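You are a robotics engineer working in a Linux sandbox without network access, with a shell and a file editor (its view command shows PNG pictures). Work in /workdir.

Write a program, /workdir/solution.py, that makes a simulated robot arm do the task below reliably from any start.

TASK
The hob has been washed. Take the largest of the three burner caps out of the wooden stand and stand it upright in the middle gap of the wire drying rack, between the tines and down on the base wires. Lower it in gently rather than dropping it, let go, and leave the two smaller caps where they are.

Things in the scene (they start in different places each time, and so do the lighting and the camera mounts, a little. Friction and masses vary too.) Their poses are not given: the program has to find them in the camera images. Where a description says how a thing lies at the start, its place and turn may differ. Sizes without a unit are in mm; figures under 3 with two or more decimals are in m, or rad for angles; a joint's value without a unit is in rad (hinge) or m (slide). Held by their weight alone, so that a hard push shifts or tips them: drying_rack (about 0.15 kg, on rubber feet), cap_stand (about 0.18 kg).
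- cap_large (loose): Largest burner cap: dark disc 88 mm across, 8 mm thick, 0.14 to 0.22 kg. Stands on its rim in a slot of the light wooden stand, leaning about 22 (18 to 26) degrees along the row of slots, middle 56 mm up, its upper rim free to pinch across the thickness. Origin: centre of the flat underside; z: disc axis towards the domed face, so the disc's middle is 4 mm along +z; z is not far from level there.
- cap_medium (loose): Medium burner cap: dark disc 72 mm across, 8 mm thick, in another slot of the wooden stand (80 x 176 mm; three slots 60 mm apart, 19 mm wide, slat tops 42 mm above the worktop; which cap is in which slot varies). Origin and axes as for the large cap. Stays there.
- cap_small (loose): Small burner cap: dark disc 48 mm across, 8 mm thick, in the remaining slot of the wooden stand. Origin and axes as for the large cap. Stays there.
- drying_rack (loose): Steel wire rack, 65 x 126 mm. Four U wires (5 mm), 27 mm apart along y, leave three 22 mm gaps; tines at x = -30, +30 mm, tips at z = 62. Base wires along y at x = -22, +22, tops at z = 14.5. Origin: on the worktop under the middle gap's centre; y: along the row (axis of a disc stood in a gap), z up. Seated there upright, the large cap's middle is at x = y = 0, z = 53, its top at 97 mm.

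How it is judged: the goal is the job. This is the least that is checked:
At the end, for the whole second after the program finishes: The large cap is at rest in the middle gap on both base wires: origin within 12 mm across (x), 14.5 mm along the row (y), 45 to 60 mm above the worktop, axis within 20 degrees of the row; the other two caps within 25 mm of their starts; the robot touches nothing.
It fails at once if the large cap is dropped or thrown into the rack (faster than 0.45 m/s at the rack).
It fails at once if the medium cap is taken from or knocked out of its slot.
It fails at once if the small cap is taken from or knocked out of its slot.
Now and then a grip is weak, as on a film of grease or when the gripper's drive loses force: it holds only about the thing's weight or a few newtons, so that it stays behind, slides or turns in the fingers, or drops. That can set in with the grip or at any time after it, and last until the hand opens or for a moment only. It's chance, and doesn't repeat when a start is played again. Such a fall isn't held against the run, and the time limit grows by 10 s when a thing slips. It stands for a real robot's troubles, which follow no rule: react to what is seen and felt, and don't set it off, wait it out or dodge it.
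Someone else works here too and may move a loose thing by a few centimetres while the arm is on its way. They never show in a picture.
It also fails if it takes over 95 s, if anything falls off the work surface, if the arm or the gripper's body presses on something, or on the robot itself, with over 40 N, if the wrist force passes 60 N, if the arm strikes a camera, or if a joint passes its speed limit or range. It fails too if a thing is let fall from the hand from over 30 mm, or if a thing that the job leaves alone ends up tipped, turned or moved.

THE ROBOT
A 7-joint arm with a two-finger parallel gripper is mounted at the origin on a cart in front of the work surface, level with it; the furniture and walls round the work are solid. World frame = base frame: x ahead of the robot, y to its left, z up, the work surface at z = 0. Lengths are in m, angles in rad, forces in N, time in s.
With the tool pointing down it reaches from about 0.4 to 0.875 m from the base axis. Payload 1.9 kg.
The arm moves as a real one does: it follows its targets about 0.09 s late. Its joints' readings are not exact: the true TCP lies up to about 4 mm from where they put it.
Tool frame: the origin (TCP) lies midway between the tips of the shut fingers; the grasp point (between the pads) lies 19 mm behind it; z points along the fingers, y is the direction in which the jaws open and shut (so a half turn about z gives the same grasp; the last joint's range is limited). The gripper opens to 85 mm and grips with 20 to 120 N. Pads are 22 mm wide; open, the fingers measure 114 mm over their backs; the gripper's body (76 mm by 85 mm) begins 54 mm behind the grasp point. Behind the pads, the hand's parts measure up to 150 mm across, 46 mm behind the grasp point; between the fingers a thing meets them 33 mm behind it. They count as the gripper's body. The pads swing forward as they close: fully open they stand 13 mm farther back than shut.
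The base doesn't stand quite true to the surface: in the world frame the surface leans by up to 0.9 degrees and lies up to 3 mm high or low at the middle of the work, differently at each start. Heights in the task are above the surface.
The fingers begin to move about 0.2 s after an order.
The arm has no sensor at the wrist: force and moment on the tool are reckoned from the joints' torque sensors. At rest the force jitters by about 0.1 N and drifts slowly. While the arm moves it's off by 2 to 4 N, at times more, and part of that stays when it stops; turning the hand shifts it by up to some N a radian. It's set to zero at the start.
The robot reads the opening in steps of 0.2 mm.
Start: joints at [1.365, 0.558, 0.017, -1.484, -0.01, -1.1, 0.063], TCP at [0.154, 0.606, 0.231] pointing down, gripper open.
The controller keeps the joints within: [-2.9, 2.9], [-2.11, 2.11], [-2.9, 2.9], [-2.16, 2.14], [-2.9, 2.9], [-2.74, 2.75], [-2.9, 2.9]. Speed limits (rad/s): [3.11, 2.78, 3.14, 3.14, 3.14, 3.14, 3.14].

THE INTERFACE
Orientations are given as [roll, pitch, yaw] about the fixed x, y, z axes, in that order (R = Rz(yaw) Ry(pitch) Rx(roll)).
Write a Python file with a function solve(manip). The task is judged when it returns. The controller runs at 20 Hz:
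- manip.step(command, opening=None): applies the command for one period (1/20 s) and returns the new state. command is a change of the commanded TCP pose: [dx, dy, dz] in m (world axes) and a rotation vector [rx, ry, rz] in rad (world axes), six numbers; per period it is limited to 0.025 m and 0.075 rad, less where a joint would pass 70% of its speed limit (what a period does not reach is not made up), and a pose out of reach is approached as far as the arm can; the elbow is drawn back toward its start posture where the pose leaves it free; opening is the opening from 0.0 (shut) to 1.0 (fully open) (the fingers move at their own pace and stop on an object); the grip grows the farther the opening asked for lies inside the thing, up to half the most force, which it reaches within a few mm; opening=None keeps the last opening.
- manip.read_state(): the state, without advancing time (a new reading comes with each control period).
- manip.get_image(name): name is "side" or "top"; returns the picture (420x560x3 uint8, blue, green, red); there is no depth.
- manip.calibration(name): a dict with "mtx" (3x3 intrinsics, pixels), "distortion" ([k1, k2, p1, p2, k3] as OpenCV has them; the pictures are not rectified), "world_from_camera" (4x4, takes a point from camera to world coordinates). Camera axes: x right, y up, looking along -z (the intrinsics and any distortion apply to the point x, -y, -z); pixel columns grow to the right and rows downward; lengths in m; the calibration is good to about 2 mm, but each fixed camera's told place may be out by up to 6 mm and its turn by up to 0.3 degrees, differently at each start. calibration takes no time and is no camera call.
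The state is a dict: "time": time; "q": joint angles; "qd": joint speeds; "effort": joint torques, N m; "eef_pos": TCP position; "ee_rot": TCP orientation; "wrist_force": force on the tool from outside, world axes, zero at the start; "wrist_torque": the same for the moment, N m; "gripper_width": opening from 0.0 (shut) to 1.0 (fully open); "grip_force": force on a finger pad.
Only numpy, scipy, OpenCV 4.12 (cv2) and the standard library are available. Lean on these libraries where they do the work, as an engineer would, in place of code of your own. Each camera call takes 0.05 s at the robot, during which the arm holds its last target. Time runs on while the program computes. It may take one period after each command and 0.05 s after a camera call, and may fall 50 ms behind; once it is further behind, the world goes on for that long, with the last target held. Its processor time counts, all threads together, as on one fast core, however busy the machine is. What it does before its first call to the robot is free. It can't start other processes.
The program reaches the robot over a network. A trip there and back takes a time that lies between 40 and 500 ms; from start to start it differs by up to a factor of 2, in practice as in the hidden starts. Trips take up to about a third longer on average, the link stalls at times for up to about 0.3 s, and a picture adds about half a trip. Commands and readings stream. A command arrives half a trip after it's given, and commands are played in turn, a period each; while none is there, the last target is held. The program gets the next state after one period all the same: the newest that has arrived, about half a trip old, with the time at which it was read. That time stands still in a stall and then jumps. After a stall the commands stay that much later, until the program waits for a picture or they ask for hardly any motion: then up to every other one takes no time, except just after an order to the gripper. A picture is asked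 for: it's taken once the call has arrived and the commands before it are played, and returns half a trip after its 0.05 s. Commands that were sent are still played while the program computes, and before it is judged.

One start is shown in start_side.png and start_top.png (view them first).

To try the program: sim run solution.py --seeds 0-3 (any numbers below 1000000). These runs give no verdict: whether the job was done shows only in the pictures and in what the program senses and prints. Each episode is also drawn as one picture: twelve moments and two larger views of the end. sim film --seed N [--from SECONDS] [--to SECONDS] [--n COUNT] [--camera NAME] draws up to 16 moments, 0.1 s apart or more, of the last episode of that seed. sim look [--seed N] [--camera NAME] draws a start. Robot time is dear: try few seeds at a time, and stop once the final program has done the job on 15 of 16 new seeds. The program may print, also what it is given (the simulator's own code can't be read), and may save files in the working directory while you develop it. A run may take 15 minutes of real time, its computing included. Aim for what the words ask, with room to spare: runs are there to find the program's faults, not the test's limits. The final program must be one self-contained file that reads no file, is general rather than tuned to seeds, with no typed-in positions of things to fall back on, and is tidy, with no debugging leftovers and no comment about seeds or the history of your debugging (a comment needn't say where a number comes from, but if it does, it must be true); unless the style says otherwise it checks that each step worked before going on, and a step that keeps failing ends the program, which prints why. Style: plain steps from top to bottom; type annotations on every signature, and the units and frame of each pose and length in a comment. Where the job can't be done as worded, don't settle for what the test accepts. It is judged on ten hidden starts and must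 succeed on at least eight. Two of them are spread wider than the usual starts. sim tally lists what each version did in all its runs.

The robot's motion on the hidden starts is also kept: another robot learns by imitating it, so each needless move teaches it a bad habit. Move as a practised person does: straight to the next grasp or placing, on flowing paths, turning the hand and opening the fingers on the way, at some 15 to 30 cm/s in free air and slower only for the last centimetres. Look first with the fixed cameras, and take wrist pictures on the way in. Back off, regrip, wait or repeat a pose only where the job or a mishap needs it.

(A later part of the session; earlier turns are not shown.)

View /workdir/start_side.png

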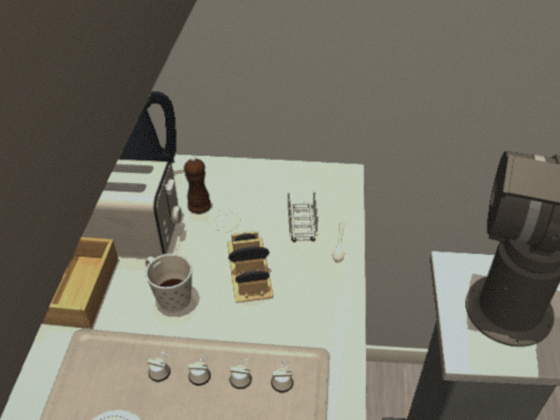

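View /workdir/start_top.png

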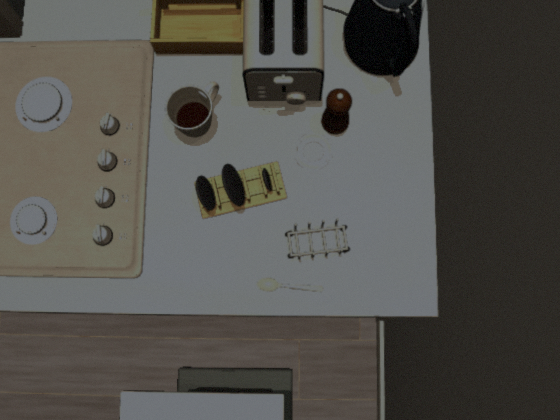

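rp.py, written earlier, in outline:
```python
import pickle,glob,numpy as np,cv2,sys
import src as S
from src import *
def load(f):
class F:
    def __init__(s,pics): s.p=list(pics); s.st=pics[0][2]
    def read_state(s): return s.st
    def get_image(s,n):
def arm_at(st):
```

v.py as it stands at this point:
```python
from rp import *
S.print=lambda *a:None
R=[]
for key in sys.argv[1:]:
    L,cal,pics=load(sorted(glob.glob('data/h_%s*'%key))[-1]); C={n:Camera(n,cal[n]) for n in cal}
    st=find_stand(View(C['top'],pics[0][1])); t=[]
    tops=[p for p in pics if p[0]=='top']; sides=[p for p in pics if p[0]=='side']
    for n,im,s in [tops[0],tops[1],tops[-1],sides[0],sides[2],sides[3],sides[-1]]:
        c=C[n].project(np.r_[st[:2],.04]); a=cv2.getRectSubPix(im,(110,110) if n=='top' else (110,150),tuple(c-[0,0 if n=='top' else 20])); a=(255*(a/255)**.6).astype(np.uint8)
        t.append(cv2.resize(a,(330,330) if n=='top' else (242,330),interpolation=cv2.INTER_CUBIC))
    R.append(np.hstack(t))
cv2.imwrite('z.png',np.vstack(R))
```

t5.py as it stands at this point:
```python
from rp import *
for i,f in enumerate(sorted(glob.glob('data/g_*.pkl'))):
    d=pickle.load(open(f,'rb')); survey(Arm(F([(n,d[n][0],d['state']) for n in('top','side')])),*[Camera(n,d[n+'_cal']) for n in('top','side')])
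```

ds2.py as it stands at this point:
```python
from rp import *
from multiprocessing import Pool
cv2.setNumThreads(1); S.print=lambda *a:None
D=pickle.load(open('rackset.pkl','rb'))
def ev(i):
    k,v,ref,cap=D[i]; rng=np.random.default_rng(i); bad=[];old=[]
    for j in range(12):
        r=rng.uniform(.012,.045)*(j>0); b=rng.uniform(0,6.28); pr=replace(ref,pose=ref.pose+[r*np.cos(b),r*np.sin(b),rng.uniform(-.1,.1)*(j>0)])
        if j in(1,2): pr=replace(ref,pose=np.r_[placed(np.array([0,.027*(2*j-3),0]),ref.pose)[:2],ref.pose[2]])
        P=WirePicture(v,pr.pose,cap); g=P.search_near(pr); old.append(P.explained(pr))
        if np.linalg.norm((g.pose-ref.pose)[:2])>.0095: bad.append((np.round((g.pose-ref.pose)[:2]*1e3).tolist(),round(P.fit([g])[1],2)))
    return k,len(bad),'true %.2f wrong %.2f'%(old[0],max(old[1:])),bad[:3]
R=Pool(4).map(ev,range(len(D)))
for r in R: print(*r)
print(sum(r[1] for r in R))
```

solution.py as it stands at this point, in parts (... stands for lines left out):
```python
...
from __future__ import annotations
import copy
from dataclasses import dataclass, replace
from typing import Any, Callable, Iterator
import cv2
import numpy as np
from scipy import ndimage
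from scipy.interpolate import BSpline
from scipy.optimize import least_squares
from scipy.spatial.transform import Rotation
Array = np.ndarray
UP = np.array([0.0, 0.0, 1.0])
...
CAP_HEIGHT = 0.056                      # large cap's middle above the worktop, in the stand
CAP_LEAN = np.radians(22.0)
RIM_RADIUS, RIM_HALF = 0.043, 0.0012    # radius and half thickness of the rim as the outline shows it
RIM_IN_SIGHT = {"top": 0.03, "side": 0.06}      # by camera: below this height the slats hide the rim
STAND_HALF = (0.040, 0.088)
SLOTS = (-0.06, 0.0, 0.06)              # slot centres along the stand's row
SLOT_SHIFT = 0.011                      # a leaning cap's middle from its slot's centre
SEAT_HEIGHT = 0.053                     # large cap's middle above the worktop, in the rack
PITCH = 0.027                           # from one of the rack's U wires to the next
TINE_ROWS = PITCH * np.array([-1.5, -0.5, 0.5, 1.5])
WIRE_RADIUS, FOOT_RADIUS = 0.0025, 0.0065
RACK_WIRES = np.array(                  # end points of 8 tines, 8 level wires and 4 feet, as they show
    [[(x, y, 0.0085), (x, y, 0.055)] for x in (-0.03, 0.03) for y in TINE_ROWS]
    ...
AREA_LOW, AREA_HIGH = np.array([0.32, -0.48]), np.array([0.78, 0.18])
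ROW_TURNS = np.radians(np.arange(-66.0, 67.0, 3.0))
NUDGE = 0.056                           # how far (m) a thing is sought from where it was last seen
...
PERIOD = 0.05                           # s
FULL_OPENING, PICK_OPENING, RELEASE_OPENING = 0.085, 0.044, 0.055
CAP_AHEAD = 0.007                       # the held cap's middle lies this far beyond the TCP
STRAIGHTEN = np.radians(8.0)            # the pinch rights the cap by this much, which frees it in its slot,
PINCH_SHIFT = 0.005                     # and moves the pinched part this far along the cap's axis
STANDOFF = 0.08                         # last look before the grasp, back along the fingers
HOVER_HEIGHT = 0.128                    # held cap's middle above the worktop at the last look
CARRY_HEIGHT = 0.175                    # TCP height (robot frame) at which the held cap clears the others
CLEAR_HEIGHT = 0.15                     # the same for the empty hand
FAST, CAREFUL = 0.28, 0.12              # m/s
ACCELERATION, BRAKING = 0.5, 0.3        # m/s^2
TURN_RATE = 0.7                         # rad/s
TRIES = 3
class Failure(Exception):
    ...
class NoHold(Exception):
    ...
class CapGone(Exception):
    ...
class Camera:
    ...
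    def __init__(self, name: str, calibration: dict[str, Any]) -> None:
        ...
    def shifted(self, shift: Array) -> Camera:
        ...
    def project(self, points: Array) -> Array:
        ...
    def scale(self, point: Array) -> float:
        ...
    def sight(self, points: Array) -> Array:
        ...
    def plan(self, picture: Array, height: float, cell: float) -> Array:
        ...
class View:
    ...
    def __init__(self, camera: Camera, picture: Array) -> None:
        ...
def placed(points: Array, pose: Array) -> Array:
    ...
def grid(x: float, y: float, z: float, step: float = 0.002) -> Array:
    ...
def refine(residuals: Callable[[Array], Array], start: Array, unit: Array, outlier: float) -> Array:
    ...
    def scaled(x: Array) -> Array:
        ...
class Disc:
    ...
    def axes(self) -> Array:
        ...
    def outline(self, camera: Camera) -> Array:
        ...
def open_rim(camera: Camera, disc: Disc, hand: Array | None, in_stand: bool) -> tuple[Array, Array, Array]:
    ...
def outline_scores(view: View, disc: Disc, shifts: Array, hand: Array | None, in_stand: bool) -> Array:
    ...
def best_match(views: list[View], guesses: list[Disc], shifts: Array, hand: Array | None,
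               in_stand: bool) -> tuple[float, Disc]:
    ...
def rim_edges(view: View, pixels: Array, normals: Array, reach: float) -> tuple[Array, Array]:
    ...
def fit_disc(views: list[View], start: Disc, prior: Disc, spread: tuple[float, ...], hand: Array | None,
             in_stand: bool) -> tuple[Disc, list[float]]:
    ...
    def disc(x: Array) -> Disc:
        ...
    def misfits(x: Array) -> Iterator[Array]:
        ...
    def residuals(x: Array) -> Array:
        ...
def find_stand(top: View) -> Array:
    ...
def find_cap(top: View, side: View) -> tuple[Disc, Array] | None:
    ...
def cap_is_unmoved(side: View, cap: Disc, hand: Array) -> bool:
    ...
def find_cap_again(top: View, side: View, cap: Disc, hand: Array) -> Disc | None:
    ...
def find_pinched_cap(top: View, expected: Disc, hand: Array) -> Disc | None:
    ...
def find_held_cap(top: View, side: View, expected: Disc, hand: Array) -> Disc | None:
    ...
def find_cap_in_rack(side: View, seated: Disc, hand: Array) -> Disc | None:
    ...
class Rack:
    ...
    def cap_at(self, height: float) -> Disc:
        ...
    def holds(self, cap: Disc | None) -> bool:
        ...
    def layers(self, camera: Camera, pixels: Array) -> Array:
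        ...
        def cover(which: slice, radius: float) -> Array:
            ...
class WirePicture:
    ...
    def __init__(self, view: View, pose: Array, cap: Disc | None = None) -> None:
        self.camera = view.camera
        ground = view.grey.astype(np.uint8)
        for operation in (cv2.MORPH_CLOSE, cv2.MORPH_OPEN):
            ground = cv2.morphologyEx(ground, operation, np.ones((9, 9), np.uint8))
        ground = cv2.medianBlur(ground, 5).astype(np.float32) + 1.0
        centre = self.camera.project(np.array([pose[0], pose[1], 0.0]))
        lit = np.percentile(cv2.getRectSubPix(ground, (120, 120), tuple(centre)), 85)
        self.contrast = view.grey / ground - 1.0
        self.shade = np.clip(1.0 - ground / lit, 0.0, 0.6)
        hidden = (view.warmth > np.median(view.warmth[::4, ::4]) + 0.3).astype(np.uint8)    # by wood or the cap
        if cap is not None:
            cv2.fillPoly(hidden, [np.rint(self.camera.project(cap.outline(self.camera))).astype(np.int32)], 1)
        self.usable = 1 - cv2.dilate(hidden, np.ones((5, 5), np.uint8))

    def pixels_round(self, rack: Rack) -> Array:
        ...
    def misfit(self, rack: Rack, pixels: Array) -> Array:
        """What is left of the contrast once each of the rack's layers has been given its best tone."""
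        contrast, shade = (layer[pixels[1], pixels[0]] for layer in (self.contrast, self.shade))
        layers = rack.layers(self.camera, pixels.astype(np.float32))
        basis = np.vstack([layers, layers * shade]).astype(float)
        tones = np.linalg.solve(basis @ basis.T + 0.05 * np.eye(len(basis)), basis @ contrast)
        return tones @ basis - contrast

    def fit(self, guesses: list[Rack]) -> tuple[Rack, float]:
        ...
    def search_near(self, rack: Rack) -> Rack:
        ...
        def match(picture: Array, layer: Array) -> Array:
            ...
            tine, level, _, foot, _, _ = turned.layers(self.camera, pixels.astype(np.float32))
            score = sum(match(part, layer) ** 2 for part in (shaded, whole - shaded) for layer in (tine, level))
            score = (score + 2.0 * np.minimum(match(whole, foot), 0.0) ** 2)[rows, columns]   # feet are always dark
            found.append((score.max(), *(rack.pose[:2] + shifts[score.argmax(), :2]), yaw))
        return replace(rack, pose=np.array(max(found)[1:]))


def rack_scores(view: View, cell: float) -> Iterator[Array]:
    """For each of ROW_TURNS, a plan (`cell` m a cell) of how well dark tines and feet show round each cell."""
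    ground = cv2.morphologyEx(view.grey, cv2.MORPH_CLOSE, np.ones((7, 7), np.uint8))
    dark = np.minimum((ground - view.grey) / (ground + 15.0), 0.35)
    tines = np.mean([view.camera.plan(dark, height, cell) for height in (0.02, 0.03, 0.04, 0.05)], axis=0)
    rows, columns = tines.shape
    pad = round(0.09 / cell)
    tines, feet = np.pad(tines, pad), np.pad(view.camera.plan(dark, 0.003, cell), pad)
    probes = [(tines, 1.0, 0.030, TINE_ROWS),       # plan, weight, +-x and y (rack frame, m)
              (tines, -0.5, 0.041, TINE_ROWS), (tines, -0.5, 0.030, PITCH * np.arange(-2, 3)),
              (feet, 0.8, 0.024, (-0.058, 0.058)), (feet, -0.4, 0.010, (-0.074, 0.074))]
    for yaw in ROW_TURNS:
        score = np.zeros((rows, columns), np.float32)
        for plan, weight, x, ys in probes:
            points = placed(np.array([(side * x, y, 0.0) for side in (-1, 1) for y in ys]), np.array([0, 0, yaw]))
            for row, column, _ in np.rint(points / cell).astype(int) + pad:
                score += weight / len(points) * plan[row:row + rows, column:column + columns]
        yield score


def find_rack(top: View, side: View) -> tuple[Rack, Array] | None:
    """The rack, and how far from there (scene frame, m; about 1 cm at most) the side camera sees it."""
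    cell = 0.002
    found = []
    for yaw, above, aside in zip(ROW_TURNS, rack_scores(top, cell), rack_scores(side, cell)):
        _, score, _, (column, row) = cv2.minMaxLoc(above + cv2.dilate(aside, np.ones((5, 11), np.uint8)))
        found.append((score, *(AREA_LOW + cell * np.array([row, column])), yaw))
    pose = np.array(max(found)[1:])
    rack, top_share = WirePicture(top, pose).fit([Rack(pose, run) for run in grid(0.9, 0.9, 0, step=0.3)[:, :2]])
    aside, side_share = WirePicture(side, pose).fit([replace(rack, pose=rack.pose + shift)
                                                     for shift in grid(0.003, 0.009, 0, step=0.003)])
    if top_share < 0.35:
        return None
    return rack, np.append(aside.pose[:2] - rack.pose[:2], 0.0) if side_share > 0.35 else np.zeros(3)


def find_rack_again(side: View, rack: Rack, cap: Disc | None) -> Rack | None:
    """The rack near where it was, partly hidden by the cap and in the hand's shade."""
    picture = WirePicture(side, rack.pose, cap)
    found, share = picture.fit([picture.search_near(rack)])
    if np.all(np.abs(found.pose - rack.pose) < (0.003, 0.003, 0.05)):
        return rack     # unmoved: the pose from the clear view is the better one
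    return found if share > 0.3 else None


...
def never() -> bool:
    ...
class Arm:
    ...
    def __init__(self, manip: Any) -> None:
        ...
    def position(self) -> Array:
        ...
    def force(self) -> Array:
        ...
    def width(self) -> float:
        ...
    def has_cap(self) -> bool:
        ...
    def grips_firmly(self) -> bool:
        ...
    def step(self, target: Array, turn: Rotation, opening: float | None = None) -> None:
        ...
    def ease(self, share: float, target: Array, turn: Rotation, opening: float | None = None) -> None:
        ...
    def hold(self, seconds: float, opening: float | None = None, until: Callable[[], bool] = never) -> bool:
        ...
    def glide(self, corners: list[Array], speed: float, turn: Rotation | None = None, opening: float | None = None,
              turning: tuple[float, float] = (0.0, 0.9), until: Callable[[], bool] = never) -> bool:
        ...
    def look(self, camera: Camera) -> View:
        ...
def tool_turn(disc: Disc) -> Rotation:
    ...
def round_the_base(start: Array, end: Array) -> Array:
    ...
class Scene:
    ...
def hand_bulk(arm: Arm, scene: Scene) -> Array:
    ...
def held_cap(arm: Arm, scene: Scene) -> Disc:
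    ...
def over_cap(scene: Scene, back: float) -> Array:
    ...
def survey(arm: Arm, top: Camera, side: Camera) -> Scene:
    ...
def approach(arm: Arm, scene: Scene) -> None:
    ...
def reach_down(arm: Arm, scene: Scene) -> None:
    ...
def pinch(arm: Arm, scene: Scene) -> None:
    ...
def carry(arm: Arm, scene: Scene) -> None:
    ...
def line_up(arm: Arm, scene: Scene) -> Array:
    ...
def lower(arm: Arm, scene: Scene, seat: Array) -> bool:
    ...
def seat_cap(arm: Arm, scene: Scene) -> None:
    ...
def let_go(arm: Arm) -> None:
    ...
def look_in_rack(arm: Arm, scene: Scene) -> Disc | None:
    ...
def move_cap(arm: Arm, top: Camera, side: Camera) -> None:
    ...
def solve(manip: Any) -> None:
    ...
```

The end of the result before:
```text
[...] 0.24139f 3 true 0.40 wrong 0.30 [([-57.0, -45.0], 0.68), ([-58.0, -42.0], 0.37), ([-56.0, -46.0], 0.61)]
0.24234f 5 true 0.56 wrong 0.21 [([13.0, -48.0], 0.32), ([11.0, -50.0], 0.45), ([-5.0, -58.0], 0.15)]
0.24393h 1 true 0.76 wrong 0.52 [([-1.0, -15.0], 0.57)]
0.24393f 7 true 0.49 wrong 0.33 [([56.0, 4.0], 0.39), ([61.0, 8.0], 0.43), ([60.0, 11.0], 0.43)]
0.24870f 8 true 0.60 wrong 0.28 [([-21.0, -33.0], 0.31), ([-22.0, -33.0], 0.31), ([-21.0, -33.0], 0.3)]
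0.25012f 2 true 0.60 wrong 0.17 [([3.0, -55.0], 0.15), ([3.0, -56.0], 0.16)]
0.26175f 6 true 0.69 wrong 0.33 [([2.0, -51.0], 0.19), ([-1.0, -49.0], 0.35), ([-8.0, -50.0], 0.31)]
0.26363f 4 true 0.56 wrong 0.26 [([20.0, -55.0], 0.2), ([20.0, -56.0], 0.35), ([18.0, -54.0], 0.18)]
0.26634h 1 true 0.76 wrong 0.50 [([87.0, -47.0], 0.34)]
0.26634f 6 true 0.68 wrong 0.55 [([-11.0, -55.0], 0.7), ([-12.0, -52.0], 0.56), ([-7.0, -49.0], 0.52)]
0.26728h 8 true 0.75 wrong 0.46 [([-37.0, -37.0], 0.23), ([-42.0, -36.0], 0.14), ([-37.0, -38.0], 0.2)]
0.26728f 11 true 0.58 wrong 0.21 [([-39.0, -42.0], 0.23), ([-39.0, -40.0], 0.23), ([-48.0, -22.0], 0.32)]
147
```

```bash
cd /workdir; python3 - <<'E'
s=open('src.py').read()
def sub(a,b):
    global s
    assert s.count(a)==1,a
    s=s.replace(a,b)
def between(a,b,new):
    global s
    i=s.index(a); j=s.index(b,i) if b else len(s); s=s[:i]+new+s[j:]
sub("import os; EPS,GAM,CLIP=eval(os.environ.get('PP','1,1,.4'))\n","")
between("    def explained(","def rack_scores(",'''    def explained(self, rack: Rack) -> float:
        """The share of the contrast round its wires that the rack accounts for; faint or few pixels count less."""
        pixels = self.pixels_round(rack)
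        if pixels.shape[1] < 200:
            return 0.0
        contrast, shade = (layer[pixels[1], pixels[0]] for layer in (self.contrast, self.shade))
        basis = np.column_stack([shade, np.ones_like(shade)])
        without = np.sum((basis @ np.linalg.lstsq(basis, contrast, rcond=None)[0] - contrast) ** 2)
        return float((without - np.sum(self.misfit(rack, pixels) ** 2)) / (without + 2.0))

    def fit(self, guesses: list[Rack]) -> tuple[Rack, float]:
        """Refine the best of some close guesses; also gives the share of the contrast it explains."""
        pixels = self.pixels_round(guesses[len(guesses) // 2])
        if pixels.shape[1] < 200:
            return guesses[0], 0.0
        start = min(guesses, key=lambda guess: np.var(self.misfit(guess, pixels)))
        best = refine(lambda x: self.misfit(Rack(x[:3], x[3:]), pixels), np.r_[start.pose, start.shadow],
                      np.array([0.001, 0.001, 0.02, 0.05, 0.05]), 0.08)
        rack = Rack(best[:3], best[3:])
        return rack, self.explained(rack)

    def matches_near(self, rack: Rack) -> Iterator[Rack]:
        """The rack, shifted and turned to the few places where it matches the picture best, best first."""
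        half, reach = 44, 36        # pixels: half the template, and how far it is slid
        centre = np.array([rack.pose[0], rack.pose[1], 0.02])
        spot = self.camera.project(centre)
        pixels = np.mgrid[-half:half + 1, -half:half + 1][::-1].reshape(2, -1) + np.rint(spot)[:, None]
        contrast = np.clip(self.contrast, -0.4, 0.4) * self.usable
        whole, shaded = (cv2.getRectSubPix(layer, (2 * (half + reach) + 1,) * 2, tuple(np.rint(spot)))
                         for layer in (contrast, contrast * (self.shade > 0.15)))
        shifts = grid(NUDGE, NUDGE, 0)
        columns, rows = np.rint(self.camera.project(centre + shifts) - spot + reach).astype(int).clip(0, 2 * reach).T

        def match(picture: Array, layer: Array) -> Array:
            template = layer - cv2.blur(layer, (7, 7))
            return cv2.matchTemplate(picture, template / np.linalg.norm(template), cv2.TM_CCORR)

        turns = np.radians(np.arange(-20, 21, 4))
        scores = np.zeros((len(turns), len(shifts)))
        for index, turn in enumerate(turns):
            layers = replace(rack, pose=rack.pose + turn * UP).layers(self.camera, pixels.astype(np.float32))
            tine, level, _, foot, _, _ = layers.astype(np.float32).reshape(6, 2 * half + 1, -1)
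            score = sum(match(part, layer) ** 2 for part in (shaded, whole - shaded) for layer in (tine, level))
            score += 2.0 * np.minimum(match(whole, foot), 0.0) ** 2     # the feet are always dark
            clutter = cv2.matchTemplate(whole * whole, cv2.dilate(tine + level + foot, np.ones((3, 3))), cv2.TM_CCORR)
            scores[index] = (score / np.sqrt(clutter + 1.0))[rows, columns]
        good = 0.6 * scores.max()
        for _ in range(4):
            turn, shift = np.unravel_index(np.argmax(scores), scores.shape)
            if scores[turn, shift] < good:
                return
            yield replace(rack, pose=rack.pose + shifts[shift] + turns[turn] * UP)
            scores[:, np.linalg.norm(shifts - shifts[shift], axis=1) < 0.012] = 0.0


''')
between("def find_rack_again(","# =====",'''def find_rack_again(side: View, rack: Rack, cap: Disc | None, margin: float) -> Rack | None:
    """The rack near where it was, partly hidden by the cap and in the hand's shade.

    It is taken to have moved only if a new pose explains the picture better by the share `margin`.
    """
    picture = WirePicture(side, rack.pose, cap)
    old_share = picture.explained(rack)
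    found, share = rack, 0.0
    for match in picture.matches_near(rack):
        found, share = max((found, share), picture.fit([match]), key=lambda fit: fit[1])
        if share > 0.6:
            break
    print("DBG rack again", share, old_share, (found.pose - rack.pose) * [1e3, 1e3, 57.3])
    if max(share, old_share) < 0.2:
        return None
    moved = share > old_share + margin and np.any(np.abs(found.pose - rack.pose) > (0.003, 0.003, 0.05))
    return found if moved else rack


''')
sub("cap, 0.3) if cap","cap, 0.02) if cap")
sub("cap, 0.5) or","cap, 0.15) or")
open('src.py','w').write(s)
E
cat > ds2.py <<'E'
from rp import *
from multiprocessing import Pool
import time
cv2.setNumThreads(1); S.print=lambda *a:None
D=pickle.load(open('rackset.pkl','rb'))
def ev(i):
    k,v,ref,cap=D[i]; rng=np.random.default_rng(i); bad=[];sh=[];E=[]; S.print=lambda *a:sh.append(a[1:3]); t=time.process_time()
    for j in range(12):
        r=rng.uniform(.012,.045)*(j>0); b=rng.uniform(0,6.28); pr=replace(ref,pose=ref.pose+[r*np.cos(b),r*np.sin(b),rng.uniform(-.1,.1)*(j>0)])
        if j in(1,2): pr=replace(ref,pose=np.r_[placed(np.array([0,.027*(2*j-3),0]),ref.pose)[:2],ref.pose[2]])
        g=find_rack_again(v,pr,cap,.02 if k[-1]=='h' else .15)
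        if g is None or np.linalg.norm((g.pose-ref.pose)[:2])>.004: bad.append((j,None if g is None else np.round((g.pose-ref.pose)[:2]*1e3).tolist(),np.round(sh[-1],2).tolist()))
        else: E.append(np.abs(g.pose-ref.pose)*[1e3,1e3,57])
    return k,len(bad),'true %.2f wrong %.2f t %.2f'%(sh[0][1],max(s[1] for s in sh[1:]),(time.process_time()-t)/12),np.max(E,0) if E else '',bad[:3]
R=Pool(4).map(ev,range(len(D)))
for r in R: print(*r)
print(sum(r[1] for r in R))
E
OMP_NUM_THREADS=1 python3 ds2.py
```

```text
0.20353h 0 true 0.44 wrong 0.18 t 0.29 [0.05 0.17 0.04] []
0.20353f 5 true 0.44 wrong 0.18 t 0.40 [0.45 0.55 0.26] [(1, [-39.0, -35.0], [0.52, 0.09]), (3, [-44.0, -33.0], [0.48, 0.15]), (4, [-41.0, -35.0], [0.5, 0.03])]
0.21714h 0 true 0.73 wrong 0.35 t 0.27 [0.1  0.3  0.39] []
0.21714f 0 true 0.58 wrong 0.22 t 0.37 [0.2  0.5  0.28] []
0.21921h 0 true 0.51 wrong 0.29 t 0.36 [0.12 0.27 0.39] []
0.21921f 0 true 0.48 wrong 0.23 t 0.31 [0.75 0.23 0.81] []
0.21946h 0 true 0.65 wrong 0.33 t 0.38 [0.04 0.2  0.16] []
0.21946f 0 true 0.54 wrong 0.25 t 0.39 [0.34 1.22 0.06] []
0.22654h 0 true 0.69 wrong 0.35 t 0.37 [0.26 2.56 0.76] []
0.22654f 0 true 0.58 wrong 0.34 t 0.37 [0.8  2.33 0.92] []
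0.22678h 0 true 0.68 wrong 0.32 t 0.34 [0.01 0.33 0.06] []
0.22678f 0 true 0.57 wrong 0.28 t 0.37 [0.25 1.14 0.45] []
0.23064h 3 true 0.45 wrong 0.26 t 0.52 [0.23 0.57 0.4 ] [(5, [-57.0, -33.0], [0.62, 0.07]), (9, [-57.0, -33.0], [0.62, 0.06]), (10, [-57.0, -33.0], [0.62, 0.09])]
0.23064f 11 true 0.46 wrong 0.25 t 0.52 [0. 0. 0.] [(1, [-47.0, -9.0], [0.41, 0.11]), (2, [-1.0, 27.0], [0.38, 0.25]), (3, [-46.0, -9.0], [0.41, 0.13])]
0.23064h 2 true 0.44 wrong 0.26 t 0.60 [0.21 0.23 0.33] [(3, [-57.0, -33.0], [0.55, 0.17]), (4, [-57.0, -33.0], [0.55, 0.11])]
0.23064f 11 true 0.51 wrong 0.32 t 0.49 [0. 0. 0.] [(1, [4.0, -49.0], [0.37, 0.18]), (2, [-1.0, 27.0], [0.32, 0.32]), (3, [13.0, -43.0], [0.41, 0.21])]
0.23217h 0 true 0.69 wrong 0.37 t 0.36 [0.01 0.09 0.02] []
0.23217f 0 true 0.68 wrong 0.29 t 0.39 [0.08 0.24 0.18] []
0.23218h 0 true 0.42 wrong 0.14 t 0.34 [0.04 0.14 0.03] []
0.23218f 0 true 0.47 wrong 0.22 t 0.34 [0.2  0.62 0.13] []
0.23218h 0 true 0.39 wrong 0.13 t 0.33 [0.04 0.13 0.03] []
0.23218f 0 true 0.46 wrong 0.11 t 0.37 [0.15 0.86 0.11] []
0.23763h 0 true 0.64 wrong 0.37 t 0.32 [0.19 0.74 0.02] []
0.23763f 0 true 0.66 wrong 0.44 t 0.32 [0.54 0.86 0.89] []
0.24139h 0 true 0.66 wrong 0.38 t 0.37 [0.11 1.45 0.35] []
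0.24139f 0 true 0.35 wrong 0.18 t 0.40 [1.15 0.56 1.4 ] []
0.24234h 0 true 0.64 wrong 0.18 t 0.37 [0.12 0.35 0.02] []
0.24234f 0 true 0.52 wrong 0.18 t 0.36 [0.14 0.42 0.3 ] []
0.24393h 0 true 0.69 wrong 0.44 t 0.37 [0.02 0.1  0.07] []
0.24393f 1 true 0.44 wrong 0.29 t 0.46 [1.23 1.11 0.81] [(1, [0.0, -27.0], [0.44, 0.29])]
0.24870h 0 true 0.70 wrong 0.30 t 0.38 [0.06 0.55 0.04] []
0.24870f 0 true 0.56 wrong 0.23 t 0.31 [0.12 0.51 0.26] []
0.25012h 0 true 0.36 wrong 0.10 t 0.30 [0.26 0.42 0.12] []
0.25012f 0 true 0.54 wrong 0.15 t 0.35 [0.53 0.44 0.17] []
0.25287h 0 true 0.59 wrong 0.34 t 0.29 [0.05 0.53 0.2 ] []
0.25287f 0 true 0.50 wrong 0.21 t 0.35 [0.25 0.24 0.52] []
0.26175h 0 true 0.69 wrong 0.45 t 0.36 [0.05 0.4  0.05] []
0.26175f 0 true 0.60 wrong 0.29 t 0.28 [0.47 0.59 0.26] []
0.26363h 0 true 0.64 wrong 0.33 t 0.31 [0.07 0.14 0.46] []
0.26363f 0 true 0.52 wrong 0.23 t 0.38 [0.18 0.56 1.12] []
0.26634h 0 true 0.72 wrong 0.47 t 0.30 [0.03 0.16 0.25] []
0.26634f 1 true 0.61 wrong 0.46 t 0.35 [1.24 0.54 1.33] [(1, [8.0, -26.0], [0.61, 0.46])]
0.26728h 0 true 0.73 wrong 0.44 t 0.44 [0.08 0.54 0.36] []
0.26728f 0 true 0.55 wrong 0.21 t 0.46 [0.12 0.32 0.79] []
34
```

```bash
cd /workdir; cat > v.py <<'E'
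from rp import *
D=pickle.load(open('rackset.pkl','rb')); R=[]
for key,d in(('0.23064h',(-57,-33)),('0.20353f',(-41,-35)),('0.23064f',(-47,-9))):
    k,v,ref,cap=[x for x in D if x[0]==key][0]; P=WirePicture(v,ref.pose,cap); c=v.camera.project(np.r_[ref.pose[:2],.02]); t=[]
    for im in(v.grey,P.contrast*200+128,(P.shade*300+60)*P.usable):
        a=cv2.resize(cv2.getRectSubPix(im.astype(np.float32),(130,130),tuple(np.rint(c))).clip(0,255).astype(np.uint8),None,fx=4,fy=4,interpolation=cv2.INTER_NEAREST); t.append(cv2.cvtColor(a,cv2.COLOR_GRAY2BGR))
    e=(v.camera.project(placed(RACK_WIRES,ref.pose+[d[0]/1e3,d[1]/1e3,0]))-np.rint(c)+65)*4
    cv2.polylines(t[2],e.astype(np.int32),False,(0,0,255)); R.append(np.hstack(t))
cv2.imwrite('z.png',np.vstack(R))
E
python3 v.py
```

View /workdir/z.png

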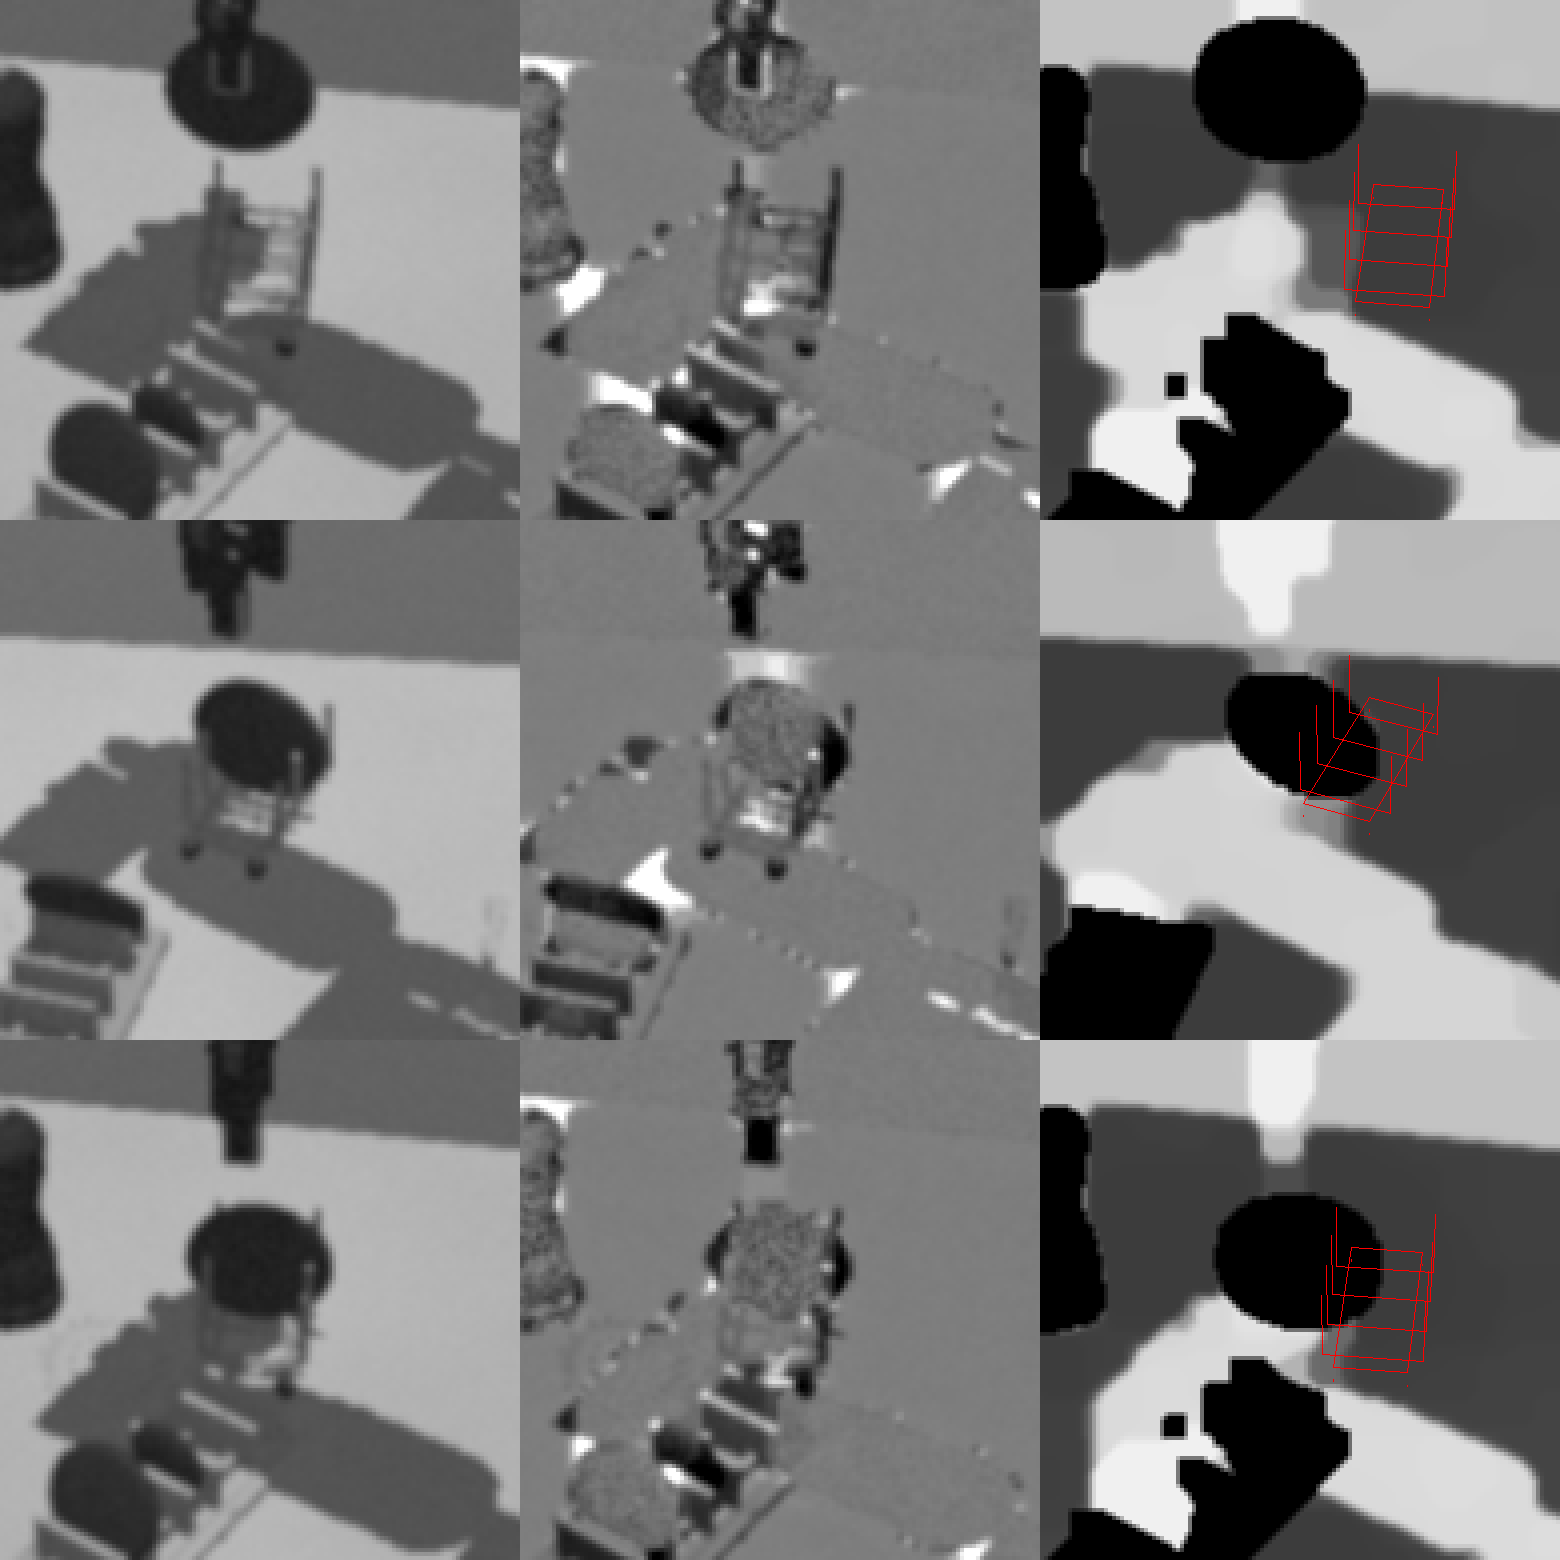

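```bash
cd /workdir; python3 - <<'E'
s=open('src.py').read()
def sub(a,b):
    global s
    assert s.count(a)==1,a
    s=s.replace(a,b)
def between(a,b,new):
    global s
    i=s.index(a); j=s.index(b,i) if b else len(s); s=s[:i]+new+s[j:]
between("    def explained(","    def matches_near(",'''    def evidence(self, rack: Rack) -> float:
        """How much of the contrast round its wires the rack accounts for: about 1.5 or more if it is there."""
        pixels = self.pixels_round(rack)
        if pixels.shape[1] < 200:
            return 0.0
        contrast, shade = (layer[pixels[1], pixels[0]] for layer in (self.contrast, self.shade))
        basis = np.column_stack([shade, np.ones_like(shade)])
        without = np.sum((basis @ np.linalg.lstsq(basis, contrast, rcond=None)[0] - contrast) ** 2)
        return float((without - np.sum(self.misfit(rack, pixels) ** 2)) / np.sqrt(without + 2.0))

    def fit(self, guesses: list[Rack]) -> tuple[Rack, float]:
        """Refine the best of some close guesses; also gives the evidence for it."""
        pixels = self.pixels_round(guesses[len(guesses) // 2])
        if pixels.shape[1] < 200:
            return guesses[0], 0.0
        start = min(guesses, key=lambda guess: np.var(self.misfit(guess, pixels)))
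        best = refine(lambda x: self.misfit(Rack(x[:3], x[3:]), pixels), np.r_[start.pose, start.shadow],
                      np.array([0.001, 0.001, 0.02, 0.05, 0.05]), 0.08)
        rack = Rack(best[:3], best[3:])
        return rack, self.evidence(rack)

''')
sub("self.contrast = view.grey / ground - 1.0","self.contrast = np.clip(view.grey / ground - 1.0, -0.6, 0.3)")
sub("self.shade = np.clip(1.0 - ground / lit, 0.0, 0.6)","self.shade = np.clip(0.9 - ground / lit, 0.0, 0.5)")
sub("(self.shade > 0.15)","(self.shade > 0.05)")
sub("0.05 * np.eye","0.1 * np.eye")
sub("good = 0.6 * scores.max()","good = 0.7 * scores.max()")
between("def find_rack_again(","# =====",'''def find_rack_again(side: View, rack: Rack, cap: Disc | None, odds: float) -> Rack | None:
    """The rack near where it was, partly hidden by the cap and in the hand's shade.

    It is taken to have moved only if a new pose has `odds` times the evidence of the old one.
    """
    picture = WirePicture(side, rack.pose, cap)
    for_old = picture.evidence(rack)
    found, for_new = max((picture.fit([match]) for match in picture.matches_near(rack)), key=lambda fit: fit[1])
    print("DBG rack again", for_new, for_old, (found.pose - rack.pose) * [1e3, 1e3, 57.3])
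    if max(for_new, for_old) < 0.5:
        return None
    moved = for_new > odds * for_old and np.any(np.abs(found.pose - rack.pose) > (0.003, 0.003, 0.05))
    return found if moved else rack


''')
sub("cap, 0.02) if cap","cap, 1.03) if cap")
sub("cap, 0.15) or","cap, 1.4) or")
sub('''    rack, top_share = Wire''','''    rack, from_above = Wire''')
sub('''    aside, side_share = WirePicture(side, pose).fit([replace(rack, pose=rack.pose + shift)
                                                     for''','''    aside, from_aside = WirePicture(side, pose).fit([replace(rack, pose=rack.pose + shift)
                                                     for''')
sub("rack.pose, top_share, side_share, (as","rack.pose, from_above, from_aside, (as")
sub("if top_share < 0.35:","if from_above < 1.0:")
sub("if side_share > 0.35 else","if from_aside > 1.0 else")
open('src.py','w').write(s)
E
sed -i "s/\.02 if k\[-1\]=='h' else .15/1.03 if k[-1]=='h' else 1.4/" ds2.py; OMP_NUM_THREADS=1 python3 ds2.py;  OMP_NUM_THREADS=1 python3 t5.py | paste - -
```

```text
0.20353h 0 true 2.77 wrong 1.03 t 0.38 [0.04 0.18 0.06] []
0.20353f 0 true 2.38 wrong 0.95 t 0.48 [0.45 0.64 0.27] []
0.21714h 0 true 4.34 wrong 1.85 t 0.39 [0.11 0.37 0.4 ] []
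0.21714f 0 true 2.68 wrong 0.99 t 0.44 [0.2  0.52 0.29] []
0.21921h 0 true 2.71 wrong 1.36 t 0.37 [0.14 0.28 0.39] []
0.21921f 0 true 2.04 wrong 0.94 t 0.38 [0.77 0.11 0.81] []
0.21946h 0 true 3.90 wrong 1.85 t 0.45 [0.04 0.19 0.2 ] []
0.21946f 0 true 2.67 wrong 1.31 t 0.38 [0.35 1.31 0.06] []
0.22654h 0 true 5.09 wrong 2.57 t 0.35 [0.26 2.55 0.75] []
0.22654f 0 true 2.83 wrong 1.40 t 0.45 [1.1  2.16 1.27] []
0.22678h 0 true 5.03 wrong 2.30 t 0.43 [0.01 0.36 0.06] []
0.22678f 0 true 2.37 wrong 0.84 t 0.37 [0.25 1.12 0.44] []
0.23064h 0 true 3.40 wrong 2.05 t 0.55 [0.25 0.45 0.37] []
0.23064f 11 true 1.94 wrong 0.99 t 0.54 [0. 0. 0.] [(1, [-8.0, -14.0], [1.46, 0.32]), (2, [-5.0, -14.0], [1.53, 0.99]), (3, [31.0, 60.0], [1.41, 0.53])]
0.23064h 0 true 3.44 wrong 2.09 t 0.52 [0.2  0.23 0.29] []
0.23064f 11 true 2.26 wrong 1.32 t 0.53 [0. 0. 0.] [(1, [13.0, -23.0], [1.22, 0.55]), (2, [-1.0, 27.0], [1.45, 1.32]), (3, [15.0, -21.0], [1.12, 0.53])]
0.23217h 0 true 3.90 wrong 2.33 t 0.41 [0.02 0.12 0.02] []
0.23217f 0 true 3.74 wrong 1.45 t 0.41 [0.07 0.19 0.16] []
0.23218h 0 true 2.04 wrong 0.60 t 0.42 [0.04 0.13 0.02] []
0.23218f 0 true 1.93 wrong 0.69 t 0.44 [0.17 0.63 0.11] []
0.23218h 0 true 2.03 wrong 0.61 t 0.44 [0.04 0.12 0.03] []
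0.23218f 0 true 1.89 wrong 0.49 t 0.41 [0.1  0.91 0.15] []
0.23763h 0 true 3.63 wrong 1.83 t 0.43 [0.18 0.78 0.02] []
0.23763f 0 true 2.60 wrong 1.08 t 0.45 [0.56 0.89 0.38] []
0.24139h 0 true 4.09 wrong 2.34 t 0.44 [0.08 1.46 0.33] []
0.24139f 0 true 1.57 wrong 0.72 t 0.40 [1.32 0.54 1.64] []
0.24234h 0 true 4.04 wrong 1.08 t 0.42 [0.08 0.26 0.03] []
0.24234f 0 true 3.30 wrong 0.96 t 0.39 [0.12 0.37 0.33] []
0.24393h 0 true 4.33 wrong 2.15 t 0.41 [0.05 0.2  0.06] []
0.24393f 0 true 2.06 wrong 1.21 t 0.41 [1.16 0.89 0.77] []
0.24870h 0 true 4.27 wrong 1.67 t 0.36 [0.06 0.54 0.03] []
0.24870f 0 true 3.53 wrong 1.16 t 0.35 [0.1  0.51 0.23] []
0.25012h 0 true 2.25 wrong 0.52 t 0.41 [0.28 0.3  0.07] []
0.25012f 0 true 3.10 wrong 0.79 t 0.40 [0.55 0.43 0.19] []
0.25287h 0 true 2.52 wrong 1.38 t 0.43 [0.03 0.53 0.22] []
0.25287f 0 true 1.86 wrong 0.76 t 0.37 [0.08 0.21 0.61] []
0.26175h 0 true 3.85 wrong 2.33 t 0.34 [0.05 0.42 0.06] []
0.26175f 0 true 2.37 wrong 1.19 t 0.32 [0.44 0.55 0.21] []
0.26363h 0 true 3.81 wrong 1.89 t 0.29 [0.08 0.13 0.45] []
0.26363f 0 true 2.99 wrong 1.10 t 0.33 [0.17 0.57 1.08] []
0.26634h 0 true 4.50 wrong 2.59 t 0.36 [0.05 0.16 0.26] []
0.26634f 0 true 2.70 wrong 1.70 t 0.42 [0.84 0.24 0.8 ] []
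0.26728h 0 true 6.06 wrong 3.28 t 0.35 [0.07 0.6  0.34] []
0.26728f 0 true 4.15 wrong 1.49 t 0.37 [0.1  0.23 0.75] []
22
DBG find_cap 1.0 1.0 [ 0.57 -0.23  0.06] [19.1  19.98] [-7.6  13.31  0.  ] [1.83 1.19 0.96 0.73 0.35 0.13]	DBG rack [ 0.57 -0.01 -0.35] 6.579791892034056 6.033533120910722 [-0.89 -8.6   0.26]
DBG find_cap 1.0 1.0 [ 0.47 -0.05  0.06] [18.15 22.17] [ 3.22 -7.5   0.  ] [1.87 1.34 1.03 0.86 0.57 0.44]	DBG rack [ 0.59 -0.24  0.31] 7.256223694195003 5.041615288003004 [-0.19 -1.   -0.08]
DBG find_cap 1.0 0.8787878787878788 [ 0.52 -0.18  0.06] [ 3.35 19.44] [ 1.07 17.01  0.  ] [1.86 1.17 1.1  1.08 0.78 0.44]	DBG rack [ 0.57 -0.01 -0.29] 6.184981935505901 4.844224042076481 [-0.4  -9.65 -0.09]
DBG find_cap 1.0 1.0 [ 0.51 -0.3   0.06] [-13.52  21.7 ] [6.55 1.99 0.  ] [1.82 1.14 0.99 0.92 0.46 0.05]	DBG rack [ 0.55  0.   -0.3 ] 6.631088461772146 5.626147262706146 [-0.57 -2.66  0.45]
DBG find_cap 1.0 1.0 [ 0.56 -0.14  0.06] [-25.01  21.72] [1.65 0.55 0.  ] [1.73 1.04 1.   1.   0.76 0.58]	DBG rack [ 0.56 -0.29  0.05] 6.61673779400111 4.874285179404739 [-1.99 -0.94 -0.33]
DBG find_cap 1.0 0.9705882352941176 [ 0.61 -0.07  0.06] [-29.63  20.97] [0.52 4.76 0.  ] [1.85 1.36 0.85 0.82 0.7  0.5 ]	DBG rack [ 0.54 -0.35 -0.16] 6.234247841697174 5.649915859235529 [ 2.62 -0.33  0.66]
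DBG find_cap 1.0 1.0 [ 0.57 -0.33  0.06] [-12.81  21.87] [-1.85  5.27  0.  ] [1.89 1.29 1.19 0.93 0.8  0.56]	DBG rack [ 0.6  -0.05 -0.09] 5.635761694450933 5.534872307873557 [ 2.34 -3.14 -0.13]
DBG find_cap 1.0 1.0 [ 0.5  -0.12  0.06] [-15.81  21.02] [ 0.29  1.1  -0.  ] [1.83 1.35 1.03 1.   0.73 0.72]	DBG rack [ 0.41 -0.33 -0.2 ] 7.06662587475049 5.003710409193997 [-0.51  0.25  0.41]
DBG find_cap 1.0 1.0 [ 0.48 -0.27  0.06] [-15.83  21.71] [-1.67 -9.15  0.  ] [1.78 1.24 1.09 0.87 0.28 0.13]	DBG rack [ 0.52 -0.01  0.2 ] 5.748013163429547 4.55485529410118 [ 0.46 -0.07  0.02]
DBG find_cap 1.0 1.0 [ 0.53 -0.06  0.06] [18.32 21.87] [-5.99 14.84  0.  ] [1.91 1.1  1.08 0.87 0.56 0.42]	DBG rack [ 0.6  -0.35  0.19] 6.923428245901388 4.175689753247747 [1.2  2.38 0.7 ]
DBG find_cap 1.0 1.0 [ 0.5  -0.18  0.06] [34.64 21.64] [0.24 6.4  0.  ] [1.61 0.96 0.72 0.46 0.32 0.16]	DBG rack [ 0.53 -0.03 -0.25] 5.278906127871985 3.592104818914814 [-0.76 -1.35  0.31]
DBG find_cap 0.9622641509433962 0.9705882352941176 [ 0.43 -0.24  0.06] [-27.08  21.2 ] [17.56  2.73  0.  ] [1.86 1.21 1.09 0.92 0.18 0.11]	DBG rack [ 0.56 -0.05 -0.33] 5.2043562630195535 3.1363474448098225 [-0.23 -1.04  0.11]
DBG find_cap 1.0 0.9411764705882353 [ 0.46 -0.06  0.06] [-10.99  21.91] [1.06 0.81 0.  ] [1.79 1.42 1.08 0.85 0.32 0.31]	DBG rack [ 0.53 -0.25 -0.23] 6.011325754466103 5.54416285823397 [ 0.85 -5.62  0.43]
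DBG find_cap 1.0 0.9705882352941176 [ 0.56 -0.11  0.06] [-19.72  22.09] [-7.8  -1.44  0.  ] [1.92 1.18 1.11 0.95 0.85 0.35]	DBG rack [ 0.47 -0.36 -0.17] 5.412306851811282 4.741987220825655 [ 0.34 -3.24  0.67]
DBG find_cap 1.0 1.0 [ 0.56 -0.1   0.06] [14.58 22.49] [ 6.32 -4.25  0.  ] [1.88 1.23 1.13 0.89 0.55 0.38]	DBG rack [ 0.62 -0.33  0.25] 6.323058244951742 4.489916842040554 [-0.26 -3.39 -0.53]
DBG find_cap 0.6909090909090909 0.9696969696969697 [ 0.6  -0.32  0.06] [16.35 23.27] [-3.37  6.13  0.  ] [1.68 1.02 0.9  0.84 0.81 0.36]	DBG find_cap 0.0 1.0 [ 0.58 -0.28  0.06] [22.58 22.  ] [ 26.38 -31.1    0.  ] [1.68 1.02 0.9  0.84 0.81 0.36]
DBG find_cap 0.38461538461538464 0.6363636363636364 [ 0.6  -0.32  0.06] [23.38 -7.92] [ 14.55 -10.13   0.  ] [1.68 1.02 0.9  0.84 0.81 0.36]	DBG rack [ 0.54 -0.07 -0.32] 4.783603995824763 5.963692979529699 [-0.16 -5.05 -0.12]
```

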